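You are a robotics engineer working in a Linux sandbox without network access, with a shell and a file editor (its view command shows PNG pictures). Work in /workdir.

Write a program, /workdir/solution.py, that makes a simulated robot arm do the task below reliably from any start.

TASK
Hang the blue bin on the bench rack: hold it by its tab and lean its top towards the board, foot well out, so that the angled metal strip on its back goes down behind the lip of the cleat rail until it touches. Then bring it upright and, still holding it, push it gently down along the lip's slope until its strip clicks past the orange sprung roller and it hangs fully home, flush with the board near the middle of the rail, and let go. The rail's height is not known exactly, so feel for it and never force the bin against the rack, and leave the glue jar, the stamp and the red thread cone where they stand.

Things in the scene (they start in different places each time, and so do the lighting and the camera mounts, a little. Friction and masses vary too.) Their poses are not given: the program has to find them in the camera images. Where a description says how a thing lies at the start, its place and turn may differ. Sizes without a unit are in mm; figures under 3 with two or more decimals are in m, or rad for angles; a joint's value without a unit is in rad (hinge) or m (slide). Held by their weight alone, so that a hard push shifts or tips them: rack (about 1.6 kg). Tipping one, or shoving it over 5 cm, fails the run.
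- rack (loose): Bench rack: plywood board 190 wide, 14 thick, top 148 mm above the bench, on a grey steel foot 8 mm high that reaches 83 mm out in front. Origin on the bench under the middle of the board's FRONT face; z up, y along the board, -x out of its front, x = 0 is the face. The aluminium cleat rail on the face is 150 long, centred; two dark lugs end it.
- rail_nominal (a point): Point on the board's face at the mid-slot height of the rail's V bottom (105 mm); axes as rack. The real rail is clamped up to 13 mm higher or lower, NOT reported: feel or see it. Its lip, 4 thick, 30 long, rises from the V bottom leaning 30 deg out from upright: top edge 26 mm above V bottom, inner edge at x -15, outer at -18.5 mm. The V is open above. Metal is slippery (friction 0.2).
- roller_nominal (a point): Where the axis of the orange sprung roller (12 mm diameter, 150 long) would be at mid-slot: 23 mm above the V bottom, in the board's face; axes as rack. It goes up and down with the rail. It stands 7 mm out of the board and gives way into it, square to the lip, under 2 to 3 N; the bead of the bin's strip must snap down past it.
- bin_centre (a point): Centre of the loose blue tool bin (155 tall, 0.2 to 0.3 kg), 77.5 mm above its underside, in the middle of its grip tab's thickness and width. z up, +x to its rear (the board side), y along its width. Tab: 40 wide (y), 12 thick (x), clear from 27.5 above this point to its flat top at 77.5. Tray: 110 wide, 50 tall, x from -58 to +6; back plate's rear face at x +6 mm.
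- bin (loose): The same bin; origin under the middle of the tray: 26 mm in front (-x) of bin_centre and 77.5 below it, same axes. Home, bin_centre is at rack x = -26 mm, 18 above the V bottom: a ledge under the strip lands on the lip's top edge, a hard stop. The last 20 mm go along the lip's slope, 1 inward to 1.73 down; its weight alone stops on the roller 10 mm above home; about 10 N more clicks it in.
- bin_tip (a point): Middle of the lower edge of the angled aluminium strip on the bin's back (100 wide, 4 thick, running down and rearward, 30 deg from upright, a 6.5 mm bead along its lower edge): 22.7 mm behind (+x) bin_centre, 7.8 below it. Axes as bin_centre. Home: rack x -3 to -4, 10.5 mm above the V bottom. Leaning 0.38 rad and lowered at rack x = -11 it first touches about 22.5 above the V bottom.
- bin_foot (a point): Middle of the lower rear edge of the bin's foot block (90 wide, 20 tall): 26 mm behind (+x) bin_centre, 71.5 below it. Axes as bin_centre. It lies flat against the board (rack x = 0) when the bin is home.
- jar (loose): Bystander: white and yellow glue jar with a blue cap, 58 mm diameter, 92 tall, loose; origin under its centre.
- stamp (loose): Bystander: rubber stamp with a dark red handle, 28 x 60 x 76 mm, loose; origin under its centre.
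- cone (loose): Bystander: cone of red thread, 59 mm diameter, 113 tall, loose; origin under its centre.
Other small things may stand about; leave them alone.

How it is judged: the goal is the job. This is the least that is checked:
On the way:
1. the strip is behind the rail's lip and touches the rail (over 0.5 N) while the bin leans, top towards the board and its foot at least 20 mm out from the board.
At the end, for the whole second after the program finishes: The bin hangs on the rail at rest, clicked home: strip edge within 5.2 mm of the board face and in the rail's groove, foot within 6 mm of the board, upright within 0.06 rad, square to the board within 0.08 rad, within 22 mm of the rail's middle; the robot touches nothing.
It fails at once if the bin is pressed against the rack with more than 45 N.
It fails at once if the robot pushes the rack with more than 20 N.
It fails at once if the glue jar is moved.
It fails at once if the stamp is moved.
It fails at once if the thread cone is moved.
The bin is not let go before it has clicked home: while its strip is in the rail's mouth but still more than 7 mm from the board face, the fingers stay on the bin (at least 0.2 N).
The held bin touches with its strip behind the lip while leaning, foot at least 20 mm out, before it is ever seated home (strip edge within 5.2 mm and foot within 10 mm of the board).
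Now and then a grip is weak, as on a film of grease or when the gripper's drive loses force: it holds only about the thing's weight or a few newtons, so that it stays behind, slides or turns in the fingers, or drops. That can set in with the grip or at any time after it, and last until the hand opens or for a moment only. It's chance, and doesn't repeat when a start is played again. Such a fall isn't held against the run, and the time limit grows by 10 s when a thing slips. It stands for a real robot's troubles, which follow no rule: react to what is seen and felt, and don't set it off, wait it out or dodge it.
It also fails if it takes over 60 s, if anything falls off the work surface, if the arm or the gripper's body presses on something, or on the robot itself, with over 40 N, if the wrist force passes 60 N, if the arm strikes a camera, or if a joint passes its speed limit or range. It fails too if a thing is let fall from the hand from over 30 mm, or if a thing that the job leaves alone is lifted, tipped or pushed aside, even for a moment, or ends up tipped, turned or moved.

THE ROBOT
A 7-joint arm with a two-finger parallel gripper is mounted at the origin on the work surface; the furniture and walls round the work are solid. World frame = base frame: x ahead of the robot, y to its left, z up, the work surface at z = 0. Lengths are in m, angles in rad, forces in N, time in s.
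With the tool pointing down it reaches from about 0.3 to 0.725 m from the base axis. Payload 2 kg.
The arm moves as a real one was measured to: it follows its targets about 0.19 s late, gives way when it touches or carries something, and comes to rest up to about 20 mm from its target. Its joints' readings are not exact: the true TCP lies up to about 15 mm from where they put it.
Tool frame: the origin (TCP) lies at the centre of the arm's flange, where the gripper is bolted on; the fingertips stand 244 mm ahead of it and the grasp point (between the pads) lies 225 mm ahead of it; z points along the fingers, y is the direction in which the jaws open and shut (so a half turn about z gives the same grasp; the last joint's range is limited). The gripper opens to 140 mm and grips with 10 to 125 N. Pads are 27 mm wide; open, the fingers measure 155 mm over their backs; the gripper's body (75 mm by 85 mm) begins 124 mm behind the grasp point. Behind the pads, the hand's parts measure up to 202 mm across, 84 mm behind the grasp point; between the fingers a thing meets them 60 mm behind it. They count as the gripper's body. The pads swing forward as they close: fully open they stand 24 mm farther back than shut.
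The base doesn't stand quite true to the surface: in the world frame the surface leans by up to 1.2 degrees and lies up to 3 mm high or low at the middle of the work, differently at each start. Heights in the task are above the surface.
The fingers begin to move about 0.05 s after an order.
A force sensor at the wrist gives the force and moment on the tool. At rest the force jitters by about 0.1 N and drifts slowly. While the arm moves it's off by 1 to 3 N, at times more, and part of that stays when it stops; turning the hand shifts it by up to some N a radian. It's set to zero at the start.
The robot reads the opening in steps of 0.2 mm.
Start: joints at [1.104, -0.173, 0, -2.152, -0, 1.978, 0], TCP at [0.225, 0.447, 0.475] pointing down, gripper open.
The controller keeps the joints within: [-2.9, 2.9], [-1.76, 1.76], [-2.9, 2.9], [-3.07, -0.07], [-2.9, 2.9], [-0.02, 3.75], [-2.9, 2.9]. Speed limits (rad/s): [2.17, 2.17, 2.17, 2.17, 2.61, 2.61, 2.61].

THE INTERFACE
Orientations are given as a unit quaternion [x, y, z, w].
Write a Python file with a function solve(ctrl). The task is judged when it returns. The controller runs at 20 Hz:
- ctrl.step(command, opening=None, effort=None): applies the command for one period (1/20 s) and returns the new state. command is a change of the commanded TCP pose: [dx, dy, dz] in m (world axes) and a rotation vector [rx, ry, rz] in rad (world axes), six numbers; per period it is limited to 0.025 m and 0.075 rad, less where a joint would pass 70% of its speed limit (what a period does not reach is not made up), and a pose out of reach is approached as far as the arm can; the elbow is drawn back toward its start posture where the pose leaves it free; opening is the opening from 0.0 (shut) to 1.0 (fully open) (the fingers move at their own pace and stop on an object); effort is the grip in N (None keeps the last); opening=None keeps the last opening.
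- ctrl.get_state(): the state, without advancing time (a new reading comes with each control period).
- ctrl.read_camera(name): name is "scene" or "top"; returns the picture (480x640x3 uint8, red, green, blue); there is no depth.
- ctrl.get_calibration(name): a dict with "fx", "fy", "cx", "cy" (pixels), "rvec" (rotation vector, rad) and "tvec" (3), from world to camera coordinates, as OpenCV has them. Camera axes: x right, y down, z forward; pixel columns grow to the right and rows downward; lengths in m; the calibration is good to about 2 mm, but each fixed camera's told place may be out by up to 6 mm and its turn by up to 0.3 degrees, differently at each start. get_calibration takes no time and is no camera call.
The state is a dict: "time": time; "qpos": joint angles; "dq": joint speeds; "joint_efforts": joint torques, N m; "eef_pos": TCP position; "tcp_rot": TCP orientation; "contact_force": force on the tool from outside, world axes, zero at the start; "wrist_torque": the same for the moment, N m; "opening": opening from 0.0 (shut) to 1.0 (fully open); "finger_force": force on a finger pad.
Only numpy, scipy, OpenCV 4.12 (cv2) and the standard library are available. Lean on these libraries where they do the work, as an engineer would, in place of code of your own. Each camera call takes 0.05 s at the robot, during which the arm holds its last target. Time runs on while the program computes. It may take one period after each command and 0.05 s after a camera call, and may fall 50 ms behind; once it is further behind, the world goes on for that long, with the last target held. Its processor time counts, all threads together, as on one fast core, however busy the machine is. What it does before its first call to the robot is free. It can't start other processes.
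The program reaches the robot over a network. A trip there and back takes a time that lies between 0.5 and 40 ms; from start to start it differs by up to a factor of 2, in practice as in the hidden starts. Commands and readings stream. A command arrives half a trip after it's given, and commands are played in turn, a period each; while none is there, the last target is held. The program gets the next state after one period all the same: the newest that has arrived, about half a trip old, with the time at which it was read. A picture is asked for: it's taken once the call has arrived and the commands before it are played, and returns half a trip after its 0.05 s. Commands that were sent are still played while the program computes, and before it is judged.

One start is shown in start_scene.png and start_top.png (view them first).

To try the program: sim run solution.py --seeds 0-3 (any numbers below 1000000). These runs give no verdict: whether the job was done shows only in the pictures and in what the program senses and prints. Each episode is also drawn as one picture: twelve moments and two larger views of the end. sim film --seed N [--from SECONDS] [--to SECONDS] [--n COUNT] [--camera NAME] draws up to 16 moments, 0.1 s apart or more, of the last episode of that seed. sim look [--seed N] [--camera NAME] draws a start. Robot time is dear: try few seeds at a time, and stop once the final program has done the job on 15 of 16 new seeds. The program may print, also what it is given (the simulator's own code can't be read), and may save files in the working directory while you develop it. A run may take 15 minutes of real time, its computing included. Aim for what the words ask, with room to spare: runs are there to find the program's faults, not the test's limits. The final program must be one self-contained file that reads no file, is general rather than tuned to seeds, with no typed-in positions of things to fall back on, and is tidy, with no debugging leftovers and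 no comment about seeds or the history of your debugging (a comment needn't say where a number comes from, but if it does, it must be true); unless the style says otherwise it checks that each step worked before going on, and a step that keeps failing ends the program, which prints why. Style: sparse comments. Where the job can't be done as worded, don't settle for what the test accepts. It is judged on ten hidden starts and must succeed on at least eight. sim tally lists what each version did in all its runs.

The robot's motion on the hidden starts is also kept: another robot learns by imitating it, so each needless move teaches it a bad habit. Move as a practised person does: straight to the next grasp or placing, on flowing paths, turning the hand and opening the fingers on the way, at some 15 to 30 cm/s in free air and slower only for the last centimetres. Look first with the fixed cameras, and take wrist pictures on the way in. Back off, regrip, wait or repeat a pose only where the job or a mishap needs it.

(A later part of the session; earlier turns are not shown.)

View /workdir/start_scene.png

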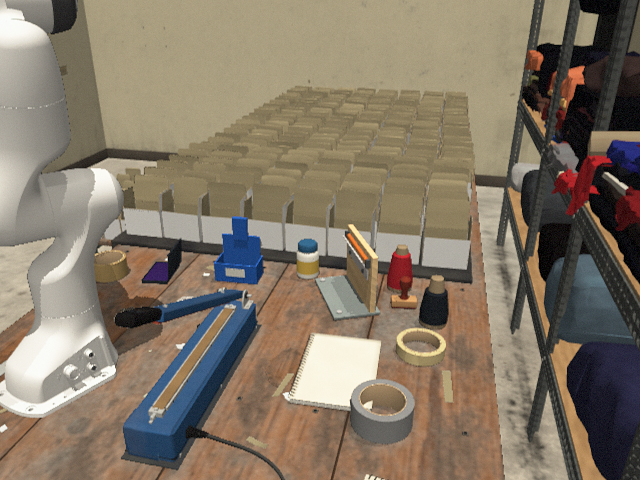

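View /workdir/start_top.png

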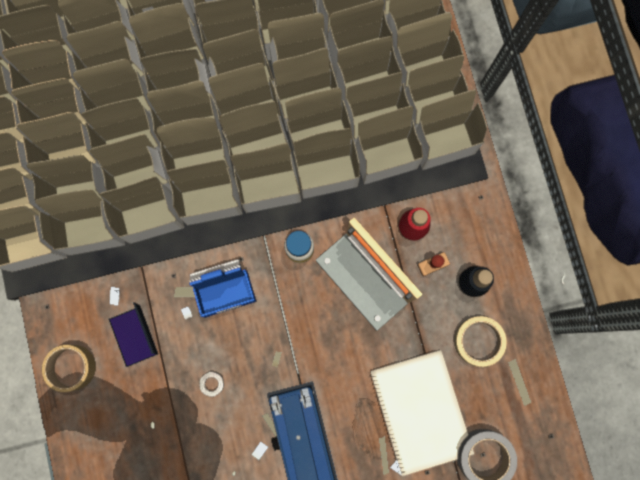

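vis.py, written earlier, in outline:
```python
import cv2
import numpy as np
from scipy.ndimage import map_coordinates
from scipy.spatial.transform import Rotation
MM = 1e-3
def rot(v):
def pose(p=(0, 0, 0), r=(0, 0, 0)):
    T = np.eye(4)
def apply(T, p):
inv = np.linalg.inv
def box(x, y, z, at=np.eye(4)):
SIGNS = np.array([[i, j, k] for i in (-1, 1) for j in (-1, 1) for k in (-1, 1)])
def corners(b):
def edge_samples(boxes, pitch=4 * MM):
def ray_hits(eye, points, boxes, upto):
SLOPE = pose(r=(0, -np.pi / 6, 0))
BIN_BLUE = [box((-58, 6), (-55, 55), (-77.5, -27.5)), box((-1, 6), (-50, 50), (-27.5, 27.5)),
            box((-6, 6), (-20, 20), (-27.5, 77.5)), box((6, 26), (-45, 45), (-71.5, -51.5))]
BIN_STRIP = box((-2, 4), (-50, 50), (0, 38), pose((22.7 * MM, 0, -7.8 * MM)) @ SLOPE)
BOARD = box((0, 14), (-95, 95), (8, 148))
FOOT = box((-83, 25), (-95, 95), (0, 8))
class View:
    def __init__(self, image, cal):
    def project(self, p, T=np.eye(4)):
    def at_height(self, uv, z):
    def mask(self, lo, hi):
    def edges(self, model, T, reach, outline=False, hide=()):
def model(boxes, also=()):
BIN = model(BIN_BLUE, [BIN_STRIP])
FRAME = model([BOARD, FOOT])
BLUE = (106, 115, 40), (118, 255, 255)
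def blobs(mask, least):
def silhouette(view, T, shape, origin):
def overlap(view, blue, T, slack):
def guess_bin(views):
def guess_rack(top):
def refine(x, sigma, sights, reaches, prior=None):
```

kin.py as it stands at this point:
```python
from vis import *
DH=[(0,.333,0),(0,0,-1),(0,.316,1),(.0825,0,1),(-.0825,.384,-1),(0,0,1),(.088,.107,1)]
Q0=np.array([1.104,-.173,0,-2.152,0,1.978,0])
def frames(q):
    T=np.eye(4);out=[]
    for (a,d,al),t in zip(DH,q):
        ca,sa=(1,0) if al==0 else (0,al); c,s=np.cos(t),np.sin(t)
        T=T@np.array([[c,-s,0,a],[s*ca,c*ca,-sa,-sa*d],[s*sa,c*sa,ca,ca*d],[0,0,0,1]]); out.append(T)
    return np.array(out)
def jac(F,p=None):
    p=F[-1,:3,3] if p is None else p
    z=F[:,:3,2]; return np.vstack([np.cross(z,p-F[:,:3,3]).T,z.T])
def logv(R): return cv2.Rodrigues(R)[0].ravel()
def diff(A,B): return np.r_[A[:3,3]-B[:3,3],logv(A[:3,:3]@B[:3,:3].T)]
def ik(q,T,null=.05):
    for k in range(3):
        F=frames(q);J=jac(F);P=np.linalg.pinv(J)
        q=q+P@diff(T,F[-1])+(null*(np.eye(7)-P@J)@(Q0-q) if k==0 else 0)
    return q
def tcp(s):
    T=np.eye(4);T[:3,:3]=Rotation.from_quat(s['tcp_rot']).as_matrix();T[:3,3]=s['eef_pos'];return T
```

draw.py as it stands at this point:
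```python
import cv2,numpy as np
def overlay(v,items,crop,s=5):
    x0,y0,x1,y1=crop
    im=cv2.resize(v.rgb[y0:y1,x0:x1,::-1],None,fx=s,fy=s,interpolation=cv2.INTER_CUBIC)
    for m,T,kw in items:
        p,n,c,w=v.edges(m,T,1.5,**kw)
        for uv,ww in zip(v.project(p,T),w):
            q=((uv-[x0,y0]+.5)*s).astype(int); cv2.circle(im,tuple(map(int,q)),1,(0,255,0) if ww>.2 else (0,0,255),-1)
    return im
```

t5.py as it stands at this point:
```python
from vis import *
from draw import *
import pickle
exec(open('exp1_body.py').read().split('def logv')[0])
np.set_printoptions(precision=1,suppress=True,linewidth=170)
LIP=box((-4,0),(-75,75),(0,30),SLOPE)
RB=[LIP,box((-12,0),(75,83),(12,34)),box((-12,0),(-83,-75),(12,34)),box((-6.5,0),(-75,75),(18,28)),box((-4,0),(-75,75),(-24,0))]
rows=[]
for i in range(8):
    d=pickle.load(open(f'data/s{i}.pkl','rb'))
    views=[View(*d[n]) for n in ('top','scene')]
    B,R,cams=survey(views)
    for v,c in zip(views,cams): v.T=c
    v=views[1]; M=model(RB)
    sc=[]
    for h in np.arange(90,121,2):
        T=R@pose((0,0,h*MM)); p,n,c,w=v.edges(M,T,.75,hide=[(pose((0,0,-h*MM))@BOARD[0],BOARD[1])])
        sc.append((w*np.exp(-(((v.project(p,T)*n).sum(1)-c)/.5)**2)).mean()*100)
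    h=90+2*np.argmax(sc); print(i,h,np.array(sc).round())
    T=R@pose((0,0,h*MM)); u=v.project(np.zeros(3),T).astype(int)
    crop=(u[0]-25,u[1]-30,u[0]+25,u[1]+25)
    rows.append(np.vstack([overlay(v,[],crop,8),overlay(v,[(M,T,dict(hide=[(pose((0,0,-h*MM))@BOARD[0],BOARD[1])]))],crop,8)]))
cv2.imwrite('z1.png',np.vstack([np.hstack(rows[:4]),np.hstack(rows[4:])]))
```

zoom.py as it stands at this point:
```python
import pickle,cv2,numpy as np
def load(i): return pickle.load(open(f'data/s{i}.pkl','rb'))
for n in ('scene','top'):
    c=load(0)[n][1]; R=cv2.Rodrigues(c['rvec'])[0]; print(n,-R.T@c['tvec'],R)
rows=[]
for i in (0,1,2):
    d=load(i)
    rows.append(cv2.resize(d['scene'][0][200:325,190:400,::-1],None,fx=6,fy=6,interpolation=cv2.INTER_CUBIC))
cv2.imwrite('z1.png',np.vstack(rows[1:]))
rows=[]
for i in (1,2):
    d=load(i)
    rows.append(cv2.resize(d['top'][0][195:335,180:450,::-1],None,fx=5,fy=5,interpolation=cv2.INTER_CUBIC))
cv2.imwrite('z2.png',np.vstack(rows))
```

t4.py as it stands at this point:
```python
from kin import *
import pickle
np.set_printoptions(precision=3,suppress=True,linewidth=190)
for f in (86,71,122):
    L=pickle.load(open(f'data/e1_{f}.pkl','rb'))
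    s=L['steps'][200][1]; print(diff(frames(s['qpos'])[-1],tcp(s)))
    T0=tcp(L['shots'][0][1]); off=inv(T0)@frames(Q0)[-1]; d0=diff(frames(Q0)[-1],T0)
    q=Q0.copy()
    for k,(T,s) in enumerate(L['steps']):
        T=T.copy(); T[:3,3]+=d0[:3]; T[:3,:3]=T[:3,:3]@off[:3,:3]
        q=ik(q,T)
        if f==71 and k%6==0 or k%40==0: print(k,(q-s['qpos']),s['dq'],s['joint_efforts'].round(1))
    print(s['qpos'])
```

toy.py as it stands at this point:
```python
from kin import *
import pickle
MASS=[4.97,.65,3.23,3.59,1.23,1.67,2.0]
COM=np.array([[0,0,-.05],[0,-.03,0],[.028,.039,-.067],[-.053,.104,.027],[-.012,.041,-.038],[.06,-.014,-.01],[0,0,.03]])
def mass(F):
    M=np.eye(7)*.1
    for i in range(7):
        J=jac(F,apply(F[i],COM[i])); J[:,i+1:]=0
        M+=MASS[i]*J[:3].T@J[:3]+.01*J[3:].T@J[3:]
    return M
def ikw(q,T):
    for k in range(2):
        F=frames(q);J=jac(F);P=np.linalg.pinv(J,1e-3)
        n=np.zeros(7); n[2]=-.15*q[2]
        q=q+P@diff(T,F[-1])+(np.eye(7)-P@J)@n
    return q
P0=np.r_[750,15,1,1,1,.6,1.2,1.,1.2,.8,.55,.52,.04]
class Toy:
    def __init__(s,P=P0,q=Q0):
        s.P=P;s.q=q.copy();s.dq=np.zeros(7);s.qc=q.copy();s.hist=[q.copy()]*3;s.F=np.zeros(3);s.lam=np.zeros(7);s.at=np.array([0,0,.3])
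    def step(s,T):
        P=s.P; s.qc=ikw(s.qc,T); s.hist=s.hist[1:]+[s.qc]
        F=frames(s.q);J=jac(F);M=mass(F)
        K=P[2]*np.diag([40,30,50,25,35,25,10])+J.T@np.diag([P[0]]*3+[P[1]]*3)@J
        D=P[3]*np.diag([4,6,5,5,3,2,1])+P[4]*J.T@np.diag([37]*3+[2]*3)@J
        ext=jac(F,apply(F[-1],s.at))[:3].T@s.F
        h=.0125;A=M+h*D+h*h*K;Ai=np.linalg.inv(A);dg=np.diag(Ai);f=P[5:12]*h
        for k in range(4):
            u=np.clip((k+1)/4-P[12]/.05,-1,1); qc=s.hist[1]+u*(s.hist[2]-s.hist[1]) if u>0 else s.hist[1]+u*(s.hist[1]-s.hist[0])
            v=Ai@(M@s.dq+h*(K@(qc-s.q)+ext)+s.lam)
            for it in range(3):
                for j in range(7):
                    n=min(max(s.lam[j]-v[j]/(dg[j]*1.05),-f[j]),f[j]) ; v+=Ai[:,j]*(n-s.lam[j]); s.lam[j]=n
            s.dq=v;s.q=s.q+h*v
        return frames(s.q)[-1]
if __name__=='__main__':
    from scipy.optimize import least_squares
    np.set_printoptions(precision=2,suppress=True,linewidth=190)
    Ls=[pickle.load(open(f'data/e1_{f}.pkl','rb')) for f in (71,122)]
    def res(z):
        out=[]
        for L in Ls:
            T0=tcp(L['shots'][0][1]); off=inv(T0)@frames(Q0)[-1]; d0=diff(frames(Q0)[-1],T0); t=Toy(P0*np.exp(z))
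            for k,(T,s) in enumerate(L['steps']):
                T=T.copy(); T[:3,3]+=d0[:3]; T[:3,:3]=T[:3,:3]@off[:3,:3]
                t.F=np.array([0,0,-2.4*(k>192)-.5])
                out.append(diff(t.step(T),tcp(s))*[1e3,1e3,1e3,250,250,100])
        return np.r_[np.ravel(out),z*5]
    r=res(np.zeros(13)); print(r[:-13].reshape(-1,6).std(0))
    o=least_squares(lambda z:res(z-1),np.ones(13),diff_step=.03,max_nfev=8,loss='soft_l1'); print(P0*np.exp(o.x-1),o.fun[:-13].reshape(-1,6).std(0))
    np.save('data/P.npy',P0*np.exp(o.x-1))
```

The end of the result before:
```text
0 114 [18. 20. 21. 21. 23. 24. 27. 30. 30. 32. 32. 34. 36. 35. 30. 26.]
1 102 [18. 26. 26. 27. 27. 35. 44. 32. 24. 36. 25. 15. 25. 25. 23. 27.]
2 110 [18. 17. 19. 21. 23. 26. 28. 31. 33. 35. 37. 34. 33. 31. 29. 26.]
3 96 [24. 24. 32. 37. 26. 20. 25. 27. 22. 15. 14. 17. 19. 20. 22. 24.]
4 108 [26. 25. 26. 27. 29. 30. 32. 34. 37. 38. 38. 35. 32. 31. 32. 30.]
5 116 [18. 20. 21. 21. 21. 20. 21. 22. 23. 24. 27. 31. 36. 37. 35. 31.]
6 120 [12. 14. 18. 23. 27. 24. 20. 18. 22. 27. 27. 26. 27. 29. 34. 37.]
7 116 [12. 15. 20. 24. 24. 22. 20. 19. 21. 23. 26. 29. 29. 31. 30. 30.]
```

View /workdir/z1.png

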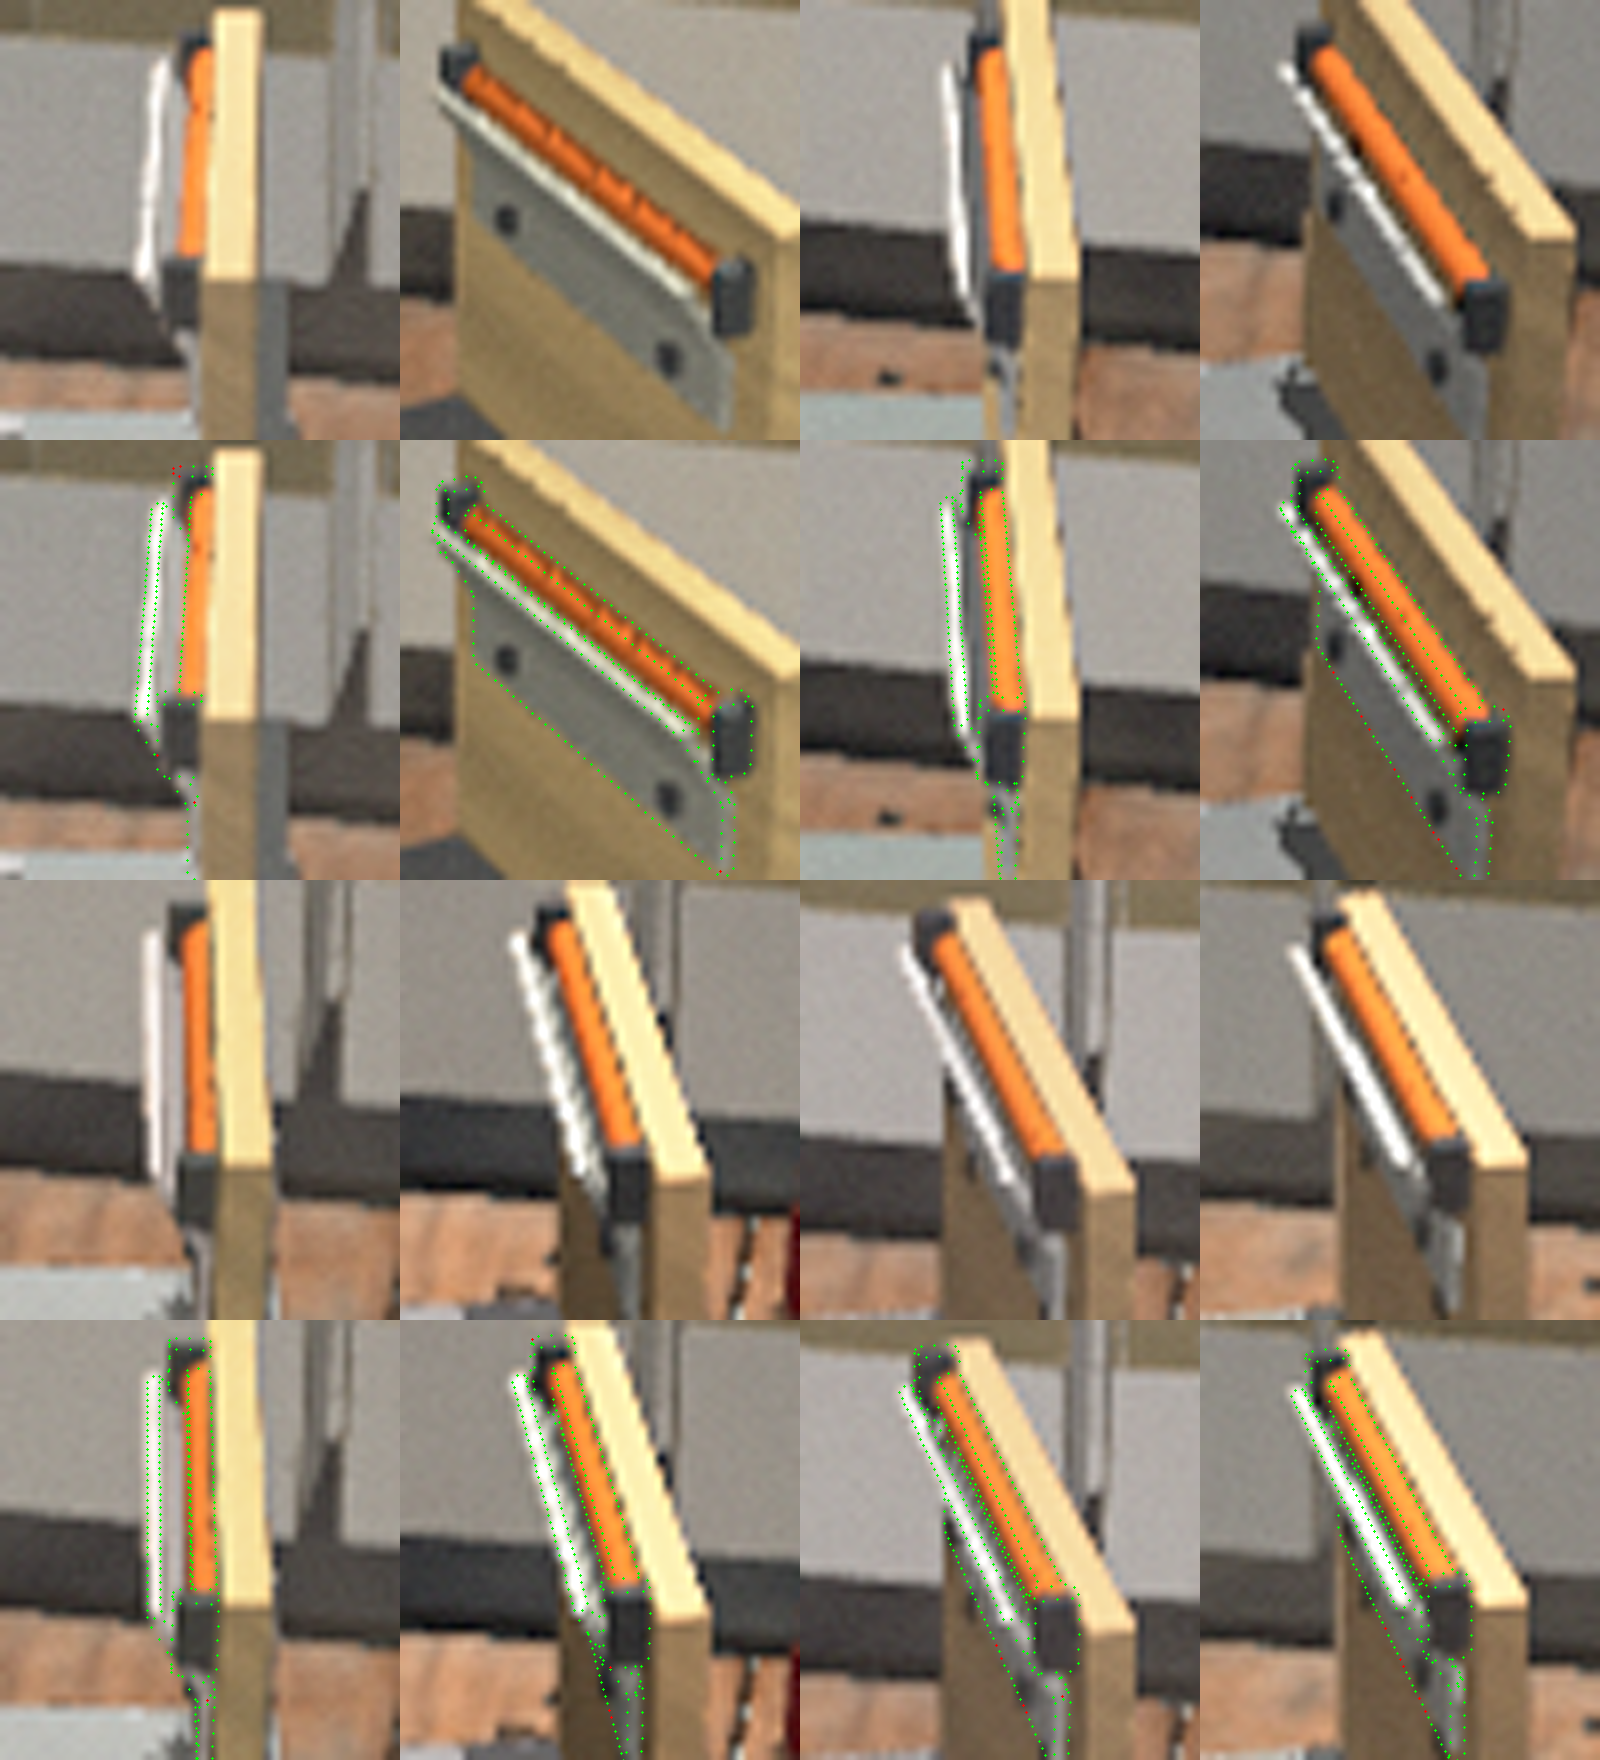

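```bash
cd /workdir; cat > t6.py <<'E'
from vis import *
from kin import tcp
import pickle,vis
exec(open('exp1_body.py').read().split('def logv')[0])
np.set_printoptions(precision=1,suppress=True,linewidth=170)
RB=[box((-4,0),(-75,75),(0,30),SLOPE),box((-10.5,0),(75,83),(12,32)),box((-10.5,0),(-83,-75),(12,32)),box((-6.5,0),(-75,75),(18,28)),box((-4,0),(-75,75),(-24,0))]
RAIL=model(RB)
def rows(v,m,boxes,T,kw):
    p,n,c,w=v.edges(m,T,1.5,**kw); r=(v.project(p,T)*n).sum(1)-c; w=w/(1+(r/.6)**2)
    Jf=[]
    for B,h in boxes:
        l=apply(inv(B),p); on=(np.abs(l)<=h+1e-7).all(1)
        for a in range(3):
            for s in (-1,1):
                f=on&(np.abs(l[:,a]-s*h[a])<1e-7)
                Jf.append(((v.project(p+np.outer(f,B[:3,a])*MM,T)*n).sum(1)-c-r))
    Jp=[((v.project(p,T@pose(e[:3]*MM,e[3:]*.01))*n).sum(1)-c-r) for e in np.eye(6)]
    return r,w,np.array(Jf).T,np.array(Jp).T
acc={}
def add(key,items,free):
    r,w,Jf,Jp=[np.concatenate(x) for x in zip(*items)]; Jp=Jp[:,free]
    J=np.c_[Jf,Jp]; H=J.T*w@J; g=J.T*w@r; k=Jf.shape[1]; Hi=inv(H[k:,k:]+np.eye(len(free))*.5)
    a=acc.setdefault(key,[0,0]); a[0]+=H[:k,:k]-H[:k,k:]@Hi@H[k:,:k]; a[1]+=g[:k]-H[:k,k:]@Hi@g[k:]
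for i in range(8):
    d=pickle.load(open(f'data/s{i}.pkl','rb'))
    views=[View(*d[n]) for n in ('top','scene')]
    B,R,cams=survey(views)
    for v,c in zip(views,cams): v.T=c
    add('bin',[rows(v,BIN,BIN_BLUE,B,dict(outline=True)) for v in views],[0,1,2,5])
    add('rack',[rows(v,FRAME,[BOARD,FOOT],R,{}) for v in views],[0,1,2,5])
    v=views[1]
    u=v.project(np.array([-.003,0,.128]),R); o=np.argwhere(v.mask((5,160,110),(17,255,255)))[:,::-1]; o=o[(np.abs(o-u)<[22,24]).all(1)]
    toprow=np.sort(o[:,1])[1]-.5
    hs=np.arange(85,125,.25)*MM; h0=hs[np.argmin([abs(v.project(np.array([-.002,.075,h+.029]),R)[1]-toprow) for h in hs])]
    S=lambda x:[(v,RAIL,R@pose((0,0,x[0])),dict(hide=[(pose((0,0,-x[0]))@BOARD[0],BOARD[1])]))]
    x,q=refine(np.array([h0]),np.array([.003]),S,(1.25,1,1)); print(i,h0*1e3,x*1e3,q)
    s=S(x)[0]; add('rail',[rows(v,RAIL,RB,s[2],s[3])],[2])
for f in (86,71,122):
    L=pickle.load(open(f'data/e1_{f}.pkl','rb'))
    G=np.eye(4); G[:3,:3]=np.array([[0,-1,0],[-1,0,0],[0,0,-1]]); G[:3,3]=(0,0,.058+.225)
    for t,s,d in L['shots']:
        if t not in('closed','lifted','hover','hover2'): continue
        views=[View(*d[n]) for n in ('top','scene')]
        for v,c in zip(views,L['cams']): v.T=c
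        B0=tcp(s)@inv(G); kw=dict(outline=True,hide=[box((-18,18),(-20,20),(30,200))])
        use=views if 'hover' in t else views[1:]
        S=lambda x:[(v,BIN,B0@pose(x[:3],x[3:]),kw) for v in use]
        x,q=refine(np.zeros(6),np.array([.008]*3+[.03]*3),S,(7,5,4,3,2,1.5,1.5)); B=S(x)[0][2]
        print(f,t,x*1e3,round(q,2),(B0[:3,:3]@x[:3])*1e3,apply(inv(L['R'])@B,[.0227,0,-.0078])*1e3)
        add('bin',[rows(views[1],BIN,BIN_BLUE,B,kw)],list(range(6)))
for k,(H,g) in acc.items():
    print(k); print(np.c_[(-np.linalg.solve(H+np.eye(len(g))*3,g)).reshape(-1,6),np.diag(H).reshape(-1,6).round()])
E
python3 t6.py
```

```text
0 112.5 [114.4] 0.9367088607594937
1 101.25 [101.8] 0.8910891089108911
2 109.5 [109.7] 0.945054945054945
3 95.25 [95.1] 0.770764119601329
4 107.0 [108.8] 0.9185185185185185
5 116.5 [116.6] 0.9397163120567376
6 118.25000000000001 [119.5] 0.8595505617977528
7 118.00000000000001 [117.3] 0.8607242339832869
86 closed [ 2.9  0.1  0.5  7.2  1.  -1.4] 0.84 [2.8 1.  0.5] [-280.8   80.1   69.8]
86 lifted [ 5.8  0.2  0.4 15.  -2.   6.4] 1.0 [5.5 2.  0.5] [-281.    85.1  180.7]
86 hover [ -3.1   0.9   0.2 -10.7  34.7  21.4] 0.69 [-0.3  3.   1.3] [-15.    1.  175.5]
86 hover2 [-2.8  0.6  0.2 -6.9 41.7 20.8] 0.71 [-0.4  2.6  1.2] [-13.9   1.2 174. ]
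71 closed [ 8.6  0.4 -0.2 -6.7  2.5 10. ] 0.91 [ 4.6  7.4 -0.3] [-175.2  216.4   69.1]
71 lifted [12.5 -1.9 -1.  -3.7  1.1 13.4] 1.0 [ 8.6  9.2 -1. ] [-171.4  220.8  179. ]
71 hover [-5.4  0.2 -1.7 -9.3 37.  10.1] 0.97 [-4.4  3.5  0.3] [-17.1   1.6 174.3]
71 hover2 [-5.6  0.  -1.8 -5.1 32.9  9.1] 0.96 [-4.7  3.5  0.4] [-15.9   7.  172.8]
122 closed [ 11.6   0.3   0.7 -18.2  -6.9  13.5] 0.93 [-5.2 10.4  0.8] [-316.5   87.2   70.5]
122 lifted [11.4 -2.2  0.2  4.6 -8.3 31.2] 0.87 [-2.9 11.2  0.4] [-318.    89.7  179.7]
122 hover [-6.9 14.  -2.3 11.9 32.  14.8] 0.69 [ 9.7 12.4  0.5] [-19.5  13.9 174.4]
122 hover2 [-7.1 14.  -2.3 14.3 30.1 18.4] 0.7 [ 9.7 12.5  0.6] [-19.   14.4 174. ]
bin
[[ 0.1 -0.1  0.2 -0.1  0.3  0.3 27.   7.  30.  30.  22.  13. ]
 [ 0.6 -0.3  0.2 -0.4 -0.   0.1  5.   9.   8.   9.   0.  10. ]
 [ 0.9 -0.7  0.6 -0.7 -0.  -0.2  4.   5.   5.   4.   0.   6. ]
 [-0.  -0.6  0.1  0.1 -0.  -0.6  0.  10.   4.   1.   5.   2. ]]
rack
[[  0.1  -0.4   0.2   0.1   0.    0.2 152.  118.   11.    7.    7.   15. ]
 [  0.    0.3   0.   -0.3  -0.1  -0.2 139.    9.   29.   24.   18.   25. ]]
rail
[[-0.   0.1 -0.1 -0.  -0.1 -0.3 24.  28.   1.   0.   1.   6. ]
 [-0.4 -0.   0.1 -0.1  0.  -0.3  5.   2.   1.   0.   0.   2. ]
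 [-0.2  0.3  0.2 -0.2  0.   0.1 10.   6.   1.   1.   2.   3. ]
 [-0.4  0.6 -0.   0.1  0.1 -0.3 21.  11.   0.   0.   2.   5. ]
 [ 0.2 -0.5  0.1  0.1  0.5 -0.2 12.  10.   1.   0.   2.   1. ]]
```

```bash
cd /workdir; cat > t7.py <<'E'
from vis import *
from draw import *
from kin import *
import pickle
np.set_printoptions(precision=1,suppress=True,linewidth=170)
rows=[]
for f in (86,71,122):
    L=pickle.load(open(f'data/e1_{f}.pkl','rb'))
    G=np.eye(4); G[:3,:3]=np.array([[0,-1,0],[-1,0,0],[0,0,-1]]); G[:3,3]=(0,0,.058+.225)
    for t,s,d in L['shots']:
        if t not in('hover2',): continue
        views=[View(*d[n]) for n in ('top','scene')]
        for v,c in zip(views,L['cams']): v.T=c
        B0=tcp(s)@inv(G); kw=dict(outline=True,hide=[box((-18,18),(-20,20),(30,200))])
        S=lambda x:[(v,BIN,B0@pose(x[:3],x[3:]),kw) for v in views]
        x,q=refine(np.zeros(6),np.array([.008]*3+[.03]*3),S,(7,5,4,3,2,1.5,1.5)); B=S(x)[0][2]
        v=views[1]; u=v.project(np.zeros(3),B).astype(int); crop=(u[0]-50,u[1]-135,u[0]+75,u[1]+45)
        im=overlay(v,[(BIN,B,kw)],crop,4)
        for T,col in ((B,(0,255,255)),(B0,(0,0,255))):
            a=((v.project(np.array([[0,0,0],[0,0,.283]]),T)-crop[:2]+.5)*4).astype(int); cv2.line(im,tuple(map(int,a[0])),tuple(map(int,a[1])),col,1)
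        v=views[0]; u=v.project(np.zeros(3),B).astype(int); crop=(u[0]-65,u[1]-60,u[0]+60,u[1]+65)
        rows.append(np.vstack([im,overlay(v,[(BIN,B,kw)],crop,4)]))
cv2.imwrite('z1.png',np.hstack(rows))
E
python3 t7.py
```

View /workdir/z1.png

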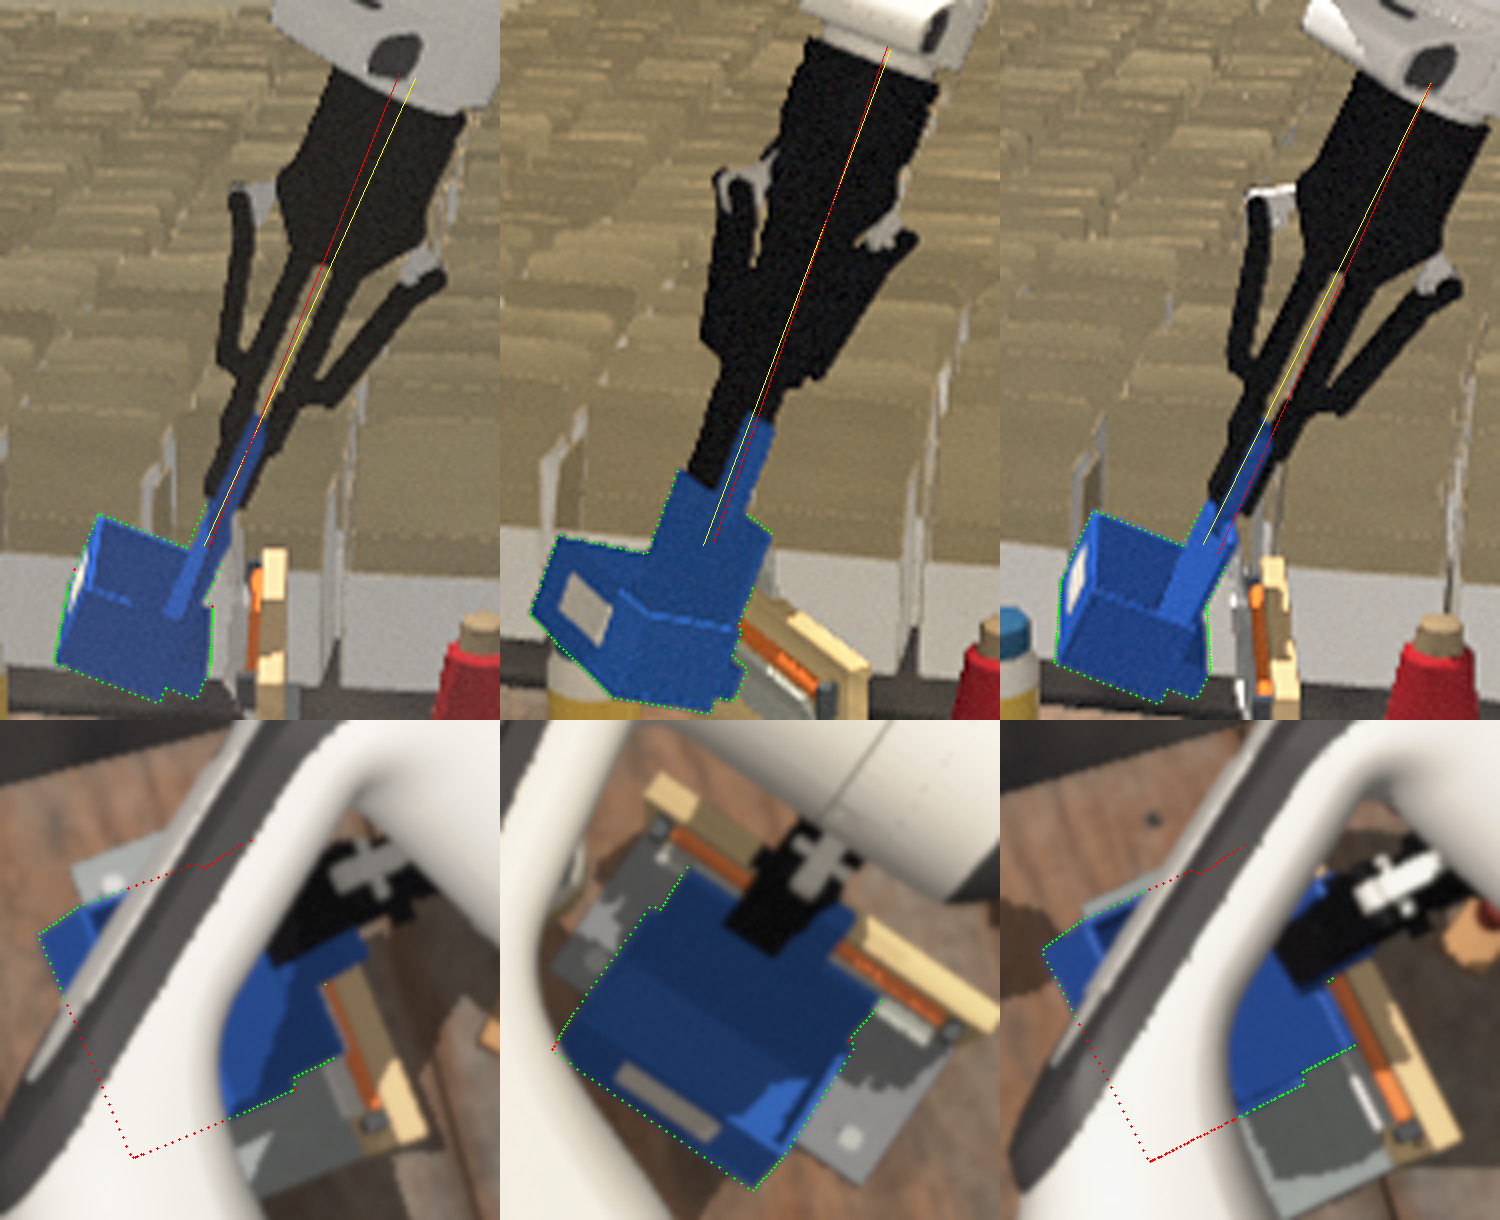

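```bash
cd /workdir; cat > p_head.py <<'E'
"""Hang the blue bin on the bench rack."""
import cv2
import numpy as np
from scipy.spatial.transform import Rotation

MM = 1e-3
DT = 0.05
inv, norm = np.linalg.inv, np.linalg.norm


class Mishap(Exception):
    """A step did not work."""


def rot(v):
    return cv2.Rodrigues(np.array(v, float))[0]


def rotvec(R):
    return Rotation.from_matrix(R).as_rotvec()


def pose(p=(0, 0, 0), r=(0, 0, 0)):
    T = np.eye(4)
    T[:3, :3], T[:3, 3] = rot(r), p
    return T


def mm(*v):
    return np.array(v, float) * MM


def apply(T, p):
    return np.asarray(p) @ T[:3, :3].T + T[:3, 3]


def between(A, B):
    """Shift and turn, in world axes, that take pose A to pose B."""
    return np.r_[B[:3, 3] - A[:3, 3], rotvec(B[:3, :3] @ A[:3, :3].T)]


def moved(T, d):
    out = pose(T[:3, 3] + d[:3], d[3:])
    out[:3, :3] = out[:3, :3] @ T[:3, :3]
    return out


def yaw_of(T):
    return np.arctan2(T[1, 0], T[0, 0])


def wrap(a):
    return (a + np.pi) % (2 * np.pi) - np.pi


def ease(u, start=0.0, end=1.0):
    u = np.clip((u - start) / (end - start), 0, 1)
    return u * u * (3 - 2 * u)


def bezier(points, u):
    p = np.array(points)
    while len(p) > 1:
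        p = p[:-1] + u * (p[1:] - p[:-1])
    return p[0]

E
cat > p_arm.py <<'E'

# ---------------------------------------------------------------- the arm

LINKS = [(0, 0.333, 0), (0, 0, -1), (0, 0.316, 1), (0.0825, 0, 1), (-0.0825, 0.384, -1), (0, 0, 1), (0.088, 0.107, 1)]
# Stiffness and friction of the arm, fitted to recorded motion.
JOINT_STIFFNESS = np.diag([34.0, 26, 43, 22, 30, 22, 9])
TOOL_STIFFNESS = np.diag([280.0] * 3 + [11.5] * 3)
FRICTION = np.array([0.78, 0.61, 0.46, 0.81, 0.44, 0.7, 0.49])
LAG, GAIN, TRIM_GAIN, UNSTICK, SOFT = 0.22, 0.7, 2.5, 3.0, 0.02


def jacobian(q):
    T, frames = np.eye(4), []
    for (a, d, twist), angle in zip(LINKS, q):
        T = T @ pose((a, 0, 0), (twist * np.pi / 2, 0, 0)) @ pose((0, 0, d), (0, 0, angle))
        frames.append(T)
    axes, origins = np.array(frames)[:, :3, 2], np.array(frames)[:, :3, 3]
    return np.vstack([np.cross(axes, T[:3, 3] - origins).T, axes.T])


class Arm:
    """Makes the soft, sticky arm follow a path of TCP poses."""

    def __init__(self, ctrl):
        self.ctrl = ctrl
        self.read(ctrl.get_state())
        self.goal = self.command = self.tcp
        self.trim, self.offset = np.zeros(6), np.zeros(6)
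        self.opening, self.effort = 1.0, None
        self.load = 0.0

    def read(self, state):
        self.state, self.time = state, state["time"]
        self.tcp = pose(state["eef_pos"], Rotation.from_quat(state["tcp_rot"]).as_rotvec())
        self.force, self.gap = np.array(state["contact_force"]), state["opening"] * 140 * MM

    def step(self, goal, ahead=None, pivot=None):
        """One period towards `goal`, to be at `ahead` after LAG. In contact, `pivot` is the touching point."""
        ahead = goal if ahead is None else ahead
        error, speed = between(self.tcp, goal), between(goal, ahead) / LAG
        J = jacobian(self.state["qpos"])
        rates = J.T @ np.linalg.solve(J @ J.T + 2e-4 * np.eye(6), speed + UNSTICK * error)
        torque = FRICTION * np.tanh(rates / SOFT) + J[2] * self.load
        give = J @ np.linalg.solve(JOINT_STIFFNESS + J.T @ TOOL_STIFFNESS @ J, torque)
        lasting = error if pivot is None else np.r_[np.cross(error[3:], self.tcp[:3, 3] - pivot), error[3:]]
        calm = 1 / (1 + (norm(speed[:3]) / 0.1) ** 2 + (norm(speed[3:]) / 0.5) ** 2)
        most = np.repeat([0.015, 0.05], 3)
        self.trim = np.clip(self.trim + TRIM_GAIN * DT * calm * lasting, -most, most)
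        self.offset += 0.6 * (give + GAIN * error + self.trim - self.offset)
        change = between(self.command, moved(ahead, self.offset))
        change /= max(1, norm(change[:3]) / 0.024, norm(change[3:]) / 0.073)
        self.goal, self.command = goal, moved(self.command, change)
        self.read(self.ctrl.step(change, self.opening, self.effort))

    def follow(self, path, duration):
        """Follows path(0..1) by the clock, and yields how far it has come after each period."""
        start, u = self.time + 0.1, 0
        while u < 1:
            u = (self.time - start) / duration
            self.step(path(np.clip(u, 0, 1)), path(np.clip(u + LAG / duration, 0, 1)))
            yield u
E
cat > t8.py <<'E'
import toy,numpy as np
exec(open('p_head.py').read()+open('p_arm.py').read())
np.set_printoptions(precision=1,suppress=True,linewidth=190)
class Fake:
    def __init__(s,P,late): s.t=toy.Toy(P); s.T=toy.frames(toy.Q0)[-1]; s.time=0; s.qs=[toy.Q0]*2; s.late=late; s.jerk=[]
    def get_state(s):
        q=s.qs[-1]*(1-s.late)+s.qs[-2]*s.late; T=toy.frames(q)[-1]
        return dict(time=s.time,qpos=q,eef_pos=T[:3,3],tcp_rot=Rotation.from_matrix(T[:3,:3]).as_quat(),contact_force=np.zeros(3),opening=1)
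    def step(s,c,o,e): s.T=moved(s.T,c); s.t.step(s.T); s.qs.append(s.t.q); s.time+=.05; s.jerk.append(c); return s.get_state()
G=pose((0,0,.283))@pose(r=(0,0,-np.pi/2))@pose(r=(np.pi,0,0))
def run(P,late,show=False):
    f=Fake(P,late);a=Arm(f);out=[]
    def go(B,dur):
        A=a.goal@inv(G);d=between(A,B);E=[]
        for u in a.follow(lambda u:moved(A,d*ease(u))@G,dur):
            E.append((a.tcp@inv(G))[:3,3]-moved(A,d*ease(u+.05/dur))[:3,3])
        E=np.array(E)*1e3; out.append((norm(E,axis=1).max(),norm(E[-1])))
        if show: print(E[::2].T)
    go(pose((.45,-.08,.13),(0,0,.8)),2.8);go(pose((.45,-.075,.078),(0,0,.8)),.8)
    f.t.F=np.array([0,0,-2.5]);a.load=2.5
    go(pose((.45,-.075,.19),(0,0,.8)),.8)
    R=pose((.49,-.39,0),(0,0,-1));go(R@pose((-.04,0,.165),(0,.36,0)),2.2)
    go(R@pose((-.028,0,.152),(0,.36,0)),.6);go(R@pose((-.028,0,.14),(0,.36,0)),.6)
    T=R@pose((-.01,0,.125));A=T@pose(r=(0,.36,0))@pose((-.0227,0,.0078));go(T@pose((-.0227,0,.0078)),1.3);go(a.goal@inv(G),1.)
    return np.ravel(out),np.abs(np.diff(f.jerk,2,axis=0))[:,:3].mean()*1e3
P=np.load('data/P.npy');P2=P.copy();P2[5:12]*=1.3;P3=P.copy();P3[5:12]*=.75
if __name__=='__main__':
  for LAG,GAIN,TRIM_GAIN,UNSTICK,SOFT in [(.22,.7,2.5,3,.02),(.18,.7,2.5,3,.02),(.26,.7,2.5,3,.02),(.22,1.2,2.5,3,.02),(.22,.7,1,3,.02),(.22,.7,2.5,1.5,.02),(.22,.7,2.5,3,.04),(.22,1.2,1.5,1.5,.02),(.22,.3,1.5,3,.03)]:
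    print(LAG,GAIN,TRIM_GAIN,UNSTICK,SOFT)
    for p,l in ((P,.3),(P2,.3),(P3,.8)): print('   ',*run(p,l))
E
OMP_NUM_THREADS=1 python3 t8.py
```

```text
0.22 0.7 2.5 3 0.02
    [ 6.2  2.2  6.   5.   8.2  7.9  7.3  5.2  5.2  3.5  4.9  1.6 12.7  6.4  6.4  1.1] 0.3407856499304147
    [ 6.4  2.8  7.8  4.8 10.5  7.3  7.4  5.4  5.7  3.4  4.9  1.5 12.4  6.5  6.6  1. ] 0.32810171903560303
    [ 9.1  5.   7.6  7.6 11.5 11.5 10.7  6.3  6.5  6.5  6.9  1.8 13.8  7.   7.2  1. ] 0.38259830487405555
0.18 0.7 2.5 3 0.02
    [10.5  4.6  8.6  7.2 13.9 11.  10.9  6.5  6.3  4.3  6.   1.8 13.8  6.4  6.7  1. ] 0.3212605120279823
    [10.7  5.  10.4  7.  16.3 10.4 11.   6.7  6.2  3.   6.1  2.4 13.9  6.4  6.7  0.4] 0.3036621933638664
    [13.7  7.7 10.  10.  15.3 14.9 14.9  7.7  7.4  7.4  8.6  1.6 14.5  6.9  7.5  0.9] 0.3707829290110244
0.26 0.7 2.5 3 0.02
    [ 6.5  0.8  4.2  2.7  4.8  4.6  5.2  4.2  4.9  3.4  3.6  1.1 11.5  6.2  5.8  1.3] 0.4035260409071077
    [ 7.1  1.5  5.6  2.4  5.2  4.   5.   4.2  5.   3.7  4.2  0.8 10.9  6.4  6.   2.1] 0.3966183021338001
    [ 5.4  2.5  5.5  5.   7.8  7.7  6.7  5.1  4.9  4.6  4.8  1.6 13.4  6.8  6.7  0.8] 0.4492676937091887
0.22 1.2 2.5 3 0.02
    [ 5.3  1.4  5.   4.2  7.9  7.1  7.   4.   4.8  4.8  6.   4.3 12.1  4.9  5.   0.7] 0.39070551442175555
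    [ 5.4  1.4  6.7  3.7  9.2  6.1  6.6  4.2  5.2  5.2  6.7  3.2 12.   4.9  4.9  1. ] 0.3658687419271949
    [ 7.9  3.5  8.2  7.5 12.8 12.5 11.1  4.6  6.4  6.2  6.7  6.1 13.8  6.1  6.4  1.2] 0.4562507099432729
0.22 0.7 1 3 0.02
    [ 6.4  2.4  5.8  4.   9.2  6.9  7.8  4.4  4.4  3.8  4.4  1.6 13.7  3.9  4.3  1.8] 0.30970510393828676
    [ 6.5  3.1  7.2  3.5 11.4  6.3  7.4  5.   5.2  4.4  4.9  1.6 13.7  4.2  4.7  3.7] 0.318552552395522
    [ 9.3  4.6  6.8  6.2 11.4 10.1 10.8  5.   5.6  5.6  5.6  1.6 14.7  4.2  4.7  0.6] 0.3436056786784803
0.22 0.7 2.5 1.5 0.02
    [ 6.3  2.7  6.3  5.1  8.2  7.9  7.5  5.4  5.5  3.1  4.6  1.6 12.5  6.5  6.7  0.9] 0.3041996542530917
    [ 6.6  2.8  7.9  4.8 10.5  7.4  7.6  5.5  6.1  3.1  4.5  1.5 12.4  6.6  6.8  1.4] 0.29925855155163666
    [ 9.1  4.8  7.7  7.7 11.4 11.4 10.5  6.6  6.2  5.1  6.   1.3 13.8  7.   7.3  0.9] 0.33081219913129056
0.22 0.7 2.5 3 0.04
    [ 6.2  1.8  6.7  4.7  8.6  7.7  7.6  5.4  5.6  3.5  4.6  1.5 12.5  6.5  6.6  0.7] 0.24861464831269345
    [ 6.2  2.4  8.4  4.4 10.9  7.2  7.7  5.5  6.   3.5  4.7  1.2 12.3  6.6  6.8  1.8] 0.24439852502505036
    [ 9.1  3.7  7.4  7.4 11.2 11.2 10.3  6.5  6.6  5.5  6.2  1.3 14.   6.9  7.1  0.8] 0.2764533909297947
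0.22 1.2 1.5 1.5 0.02
    [ 5.4  2.2  5.2  3.9  7.6  6.5  6.9  3.8  4.7  4.7  5.5  3.2 12.1  3.9  3.9  1.2] 0.3399002225504578
    [ 5.4  2.2  6.6  3.3  9.6  5.5  6.3  4.2  5.3  5.3  5.8  2.5 11.9  4.1  4.1  2.8] 0.32728375314204383
    [ 8.   3.8  7.   6.7 11.2 11.  10.4  4.1  6.   6.   6.1  4.5 13.4  4.7  5.1  1.5] 0.37960402496910045
0.22 0.3 1.5 3 0.03
    [ 7.9  3.2  6.9  4.  11.6  6.8 10.1  5.1  5.2  3.1  3.5  1.8 14.6  5.9  6.9  2.7] 0.25191116160137944
    [ 8.   3.7  8.3  3.6 14.2  6.  10.   5.4  5.7  3.9  5.   2.9 15.2  5.9  7.   4.6] 0.26184972416506946
    [11.5  5.3  7.6  5.9 14.8  9.3 13.2  6.   5.8  3.   4.8  2.  15.4  5.6  7.2  1.6] 0.2700734447262681
```

```bash
cd /workdir; python3 - <<'E'
s=open('p_arm.py').read()
a=s.index('    def step(self'); b=s.index('        lasting')
s=s[:a]+'''    def step(self, path, pivot=None):
        """One period along `path`, the wanted pose against the time from now. In contact, `pivot` touches."""
        goal, before, ahead, after = path(0), path(LAG - 0.1), path(LAG), path(LAG + 0.1)
        error, first, second = between(self.tcp, goal), between(before, ahead), between(ahead, after)
        speed = (first + second) / 0.2
        J = jacobian(self.state["qpos"])
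        to_joints = J.T @ inv(J @ J.T + 2e-4 * np.eye(6))
        torque = FRICTION * np.tanh(to_joints @ (speed + UNSTICK * error) / SOFT) + J[2] * self.load
        torque += (JOINT_DAMPING + J.T @ TOOL_DAMPING @ J) @ to_joints @ speed
        torque += MS*J.T @ TOOL_INERTIA @ (second - first) / 0.01
        give = J @ np.linalg.solve(JOINT_STIFFNESS + J.T @ TOOL_STIFFNESS @ J, torque)
'''+s[b:]
s=s.replace("FRICTION = np","JOINT_DAMPING = np.diag([4.2, 6.4, 5.3, 5.3, 3.2, 2.1, 1.1])\nTOOL_DAMPING = np.diag([34.0] * 3 + [1.8] * 3)\nTOOL_INERTIA = np.diag([6.0] * 3 + [0.1] * 3)\nMS=1\nFRICTION = np")
s=s.replace("self.offset += 0.6 * (give + GAIN * error + self.trim - self.offset)","self.offset = give + GAIN * error + self.trim")
s=s.replace("self.step(path(np.clip(u, 0, 1)), path(np.clip(u + LAG / duration, 0, 1)))","self.step(lambda t: path(np.clip(u + t / duration, 0, 1)))").replace("self.time + 0.1, 0","self.time + LAG, 0")
open('p_arm.py','w').write(s)
s=open('t8.py').read()
a=s.index('  for LAG')
s=s[:a]+'''  for LAG,GAIN,TRIM_GAIN,UNSTICK,SOFT,MS in [(.1,.7,2,2,.03,1),(.1,.7,2,2,.03,0),(.13,.7,2,2,.03,1),(.13,.7,2,2,.03,.6),(.08,.7,2,2,.03,1),(.11,1.2,2,2,.03,1),(.11,.7,2,4,.03,1),(.11,.7,2,2,.015,1)]:
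    print(LAG,GAIN,TRIM_GAIN,UNSTICK,SOFT,MS)
    for p,l in ((P,.3),(P2,.3),(P3,.8)): print('   ',*run(p,l))
  run(P,.3,True)
'''
s=s.replace("moved(A,d*ease(u+.05/dur))","moved(A,d*ease(u+.05/dur))")
open('t8.py','w').write(s)
E
OMP_NUM_THREADS=1 python3 t8.py
```

```text
0.1 0.7 2 2 0.03 1
    [4.8 1.3 2.4 2.2 4.8 3.6 3.5 3.4 3.8 1.8 2.4 1.  3.6 2.1 2.1 0.5] 0.45041602871917846
    [6.3 2.1 3.7 2.2 7.6 2.1 3.7 3.7 3.9 2.2 3.1 0.8 4.  2.4 2.4 0.8] 0.43389082506747645
    [7.  2.4 3.5 3.4 6.3 5.9 5.6 3.6 4.3 4.3 4.2 1.  3.4 2.3 2.5 0.4] 0.48735110163875667
0.1 0.7 2 2 0.03 0
    [ 5.2  1.7  5.6  5.  11.   9.5  6.8  4.6  5.2  4.5  4.3  2.4  4.4  3.4  3.1  1.2] 0.4034163727592879
    [ 5.8  1.9  6.8  4.7 10.3  9.1  6.8  5.2  6.3  4.6  4.7  2.4  4.7  3.6  3.6  0.6] 0.37431410218827094
    [ 7.9  4.   8.1  7.5 15.3 14.  10.7  5.2  7.5  6.6  6.3  4.7  5.4  3.6  3.3  0.2] 0.4492210093599645
0.13 0.7 2 2 0.03 1
    [4.3 2.  2.2 1.7 4.1 2.4 3.2 2.7 2.7 1.7 1.9 0.7 3.3 2.1 2.3 1.2] 0.41012597810489754
    [4.7 3.  2.9 2.1 5.8 1.3 3.  2.9 3.1 2.5 4.1 2.4 3.8 2.3 2.2 1.9] 0.4083414567527199
    [3.2 0.9 2.2 2.2 5.3 4.5 3.6 2.8 3.4 2.1 2.5 0.4 3.2 1.8 1.7 0.8] 0.4532716129862201
0.13 0.7 2 2 0.03 0.6
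    [5.3 1.6 2.2 1.4 3.6 3.6 3.4 3.1 3.2 2.7 2.8 0.6 3.5 2.6 2.8 1.1] 0.37193449868959777
    [5.5 2.6 3.1 1.2 4.9 2.4 3.7 3.3 4.1 3.1 4.1 2.3 4.2 2.8 2.8 2.5] 0.36348140882907304
    [4.  1.4 3.3 3.3 6.8 6.6 5.6 3.2 4.6 3.3 3.4 1.5 3.9 2.1 1.7 0.8] 0.4221103080310296
0.08 0.7 2 2 0.03 1
    [7.2 2.2 3.6 2.9 7.4 4.4 5.1 4.  5.1 1.6 3.3 1.1 3.9 2.1 2.  0.8] 0.4620567372916302
    [ 8.6  2.6  5.   2.8 10.1  2.9  5.2  4.4  4.8  1.6  3.   1.3  4.2  2.3  2.4  0.5] 0.4497875423785536
    [9.6 4.  4.5 4.5 9.  7.2 7.6 4.7 5.3 5.3 5.6 1.1 3.8 2.6 3.1 0.2] 0.5080046335297028
0.11 1.2 2 2 0.03 1
    [3.1 1.3 2.  1.6 3.6 2.6 2.5 2.5 2.9 2.5 2.4 0.7 3.1 1.4 1.6 0.3] 0.45038624882269634
    [4.5 1.9 2.7 1.6 6.  1.7 2.8 2.8 3.2 3.2 3.2 0.9 3.4 1.6 1.8 1.8] 0.4321821210227441
    [4.7 1.7 3.2 3.  5.  4.6 4.7 2.4 4.5 4.5 4.1 3.3 3.6 1.7 1.3 0.3] 0.5025359448755028
0.11 0.7 2 4 0.03 1
    [3.5 1.3 2.  1.8 4.1 2.9 2.9 2.8 3.1 1.9 2.  0.7 3.4 1.9 1.7 0.7] 0.4549013696066459
    [5.1 2.  3.  1.8 6.7 1.6 3.3 3.3 3.4 2.3 3.1 0.6 3.9 2.3 2.3 1.1] 0.43465573344653036
    [5.7 1.1 3.  2.8 5.6 5.  4.7 3.  4.3 4.3 4.1 1.6 3.3 2.1 2.5 0.8] 0.5397993992484098
0.11 0.7 2 2 0.015 1
    [3.7 1.1 2.3 1.8 4.  3.2 2.9 2.8 3.3 1.7 1.9 0.9 3.4 2.  1.7 0.8] 0.5891176453248791
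    [5.2 1.8 3.1 1.8 6.5 1.8 3.2 3.2 3.3 2.1 2.9 0.6 4.  2.3 2.6 0.8] 0.541856743718229
    [5.7 3.  3.1 3.  6.  5.5 4.4 3.4 3.9 3.9 3.7 1.7 3.  2.1 2.6 0.9] 0.6948430886454964
[[ 0.   0.2  0.3  0.5  0.9  1.3  1.3  1.   0.7  0.6  0.4  0.2 -0.1 -0.5 -0.8 -1.  -1.3 -1.8 -2.6 -2.9 -2.2 -1.1 -0.5 -0.6 -0.9 -0.9 -0.7 -0.4 -0.5 -0.4]
 [-0.  -0.2 -0.3 -0.3 -0.1  0.  -0.1 -0.3 -0.5 -0.6 -0.7 -0.6 -0.5 -0.3  0.   0.4  0.8  1.1  1.7  2.1  1.8  0.5 -1.4 -3.2 -3.6 -2.4 -0.8 -0.5 -1.  -1.1]
 [-0.  -0.1 -0.5 -0.7 -0.7 -0.3  0.2  0.6  0.9  1.   1.   0.9  0.9  1.   1.1  1.1  1.2  1.7  1.2  0.9  1.2  1.3  1.   0.5 -0.1 -0.5 -0.6 -0.7 -0.7 -0.8]]
[[-0.1  0.1 -0.2 -0.4 -0.1  0.5  1.   1.4  1.7  1.5]
 [ 0.   1.1  1.6  1.8  1.7  1.1  0.5  0.3  0.  -0.2]
 [-0.7 -0.7 -0.   0.9  1.6  1.7  1.4  0.7  0.1 -1. ]]
[[ 1.1  1.   2.8  3.7  2.6  0.4 -1.5 -2.9 -3.8 -3.2]
 [-0.6 -0.7 -1.  -0.9 -0.6 -0.2  0.1  0.2  0.4  0.3]
 [-1.2 -0.5 -0.5 -1.1 -1.7 -1.7 -1.2 -0.7 -0.4  1.4]]
[[-1.9 -1.2 -0.5  0.3  0.3  0.   0.1  0.4  0.5  0.7  1.3  1.6  1.7  2.   2.3  2.5  2.6  2.4  2.1  1.9  1.9  1.9  2.   2.2]
 [ 0.2 -0.7 -2.  -2.7 -2.  -0.7  0.5  0.6 -0.2  0.2  1.4  1.6  1.4  1.2  1.1  0.9  0.5 -0.1 -0.7 -1.2 -1.3 -1.2 -1.  -1.1]
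 [ 2.   1.4  0.6  0.1  0.1  0.5  1.1  1.4  1.4  1.2  1.   1.   1.   1.   0.9  0.8  0.6  0.3  0.  -0.3 -0.7 -1.1 -1.4 -1.5]]
[[ 2.   1.4  0.7  0.1 -0.3 -0.4 -0.2  0.2]
 [-0.9 -0.9  0.6  1.9  1.8  0.9  0.1 -0.1]
 [-0.8  0.1  1.2  2.3  2.7  2.1  0.7 -1.1]]
[[ 0.6  0.9  1.4  1.8  1.7  1.5  1.2  0.8]
 [ 0.6  0.7  0.2 -0.3 -0.6 -0.5 -0.3  0. ]
 [-1.6 -1.3 -0.5  0.1  0.4  0.3 -0.  -0.4]]
[[ 0.8  0.4 -0.7 -1.  -0.8 -0.7 -0.9 -1.1 -1.2 -1.3 -1.6 -1.9 -2.1 -2.  -1.9]
 [ 0.  -0.1 -0.7 -1.6 -2.5 -3.1 -2.8 -1.7 -0.5  0.4  0.7  0.7  0.5  0.5  0.6]
 [-0.4 -0.3 -0.2 -0.1  0.1  0.9  1.8  2.5  2.6  2.1  1.4  0.7  0.3  0.1  0. ]]
[[-1.7 -1.  -0.4 -0.3 -0.3 -0.3 -0.3 -0.4 -0.4 -0.3 -0.1 -0. ]
 [ 0.4 -0.1 -0.5 -0.6 -0.6 -0.6 -0.6 -0.5 -0.4 -0.3 -0.3 -0.3]
 [-0.2 -0.6 -0.9 -1.1 -1.1 -1.1 -1.2 -1.2 -1.2 -1.1 -1.  -0.8]]
```

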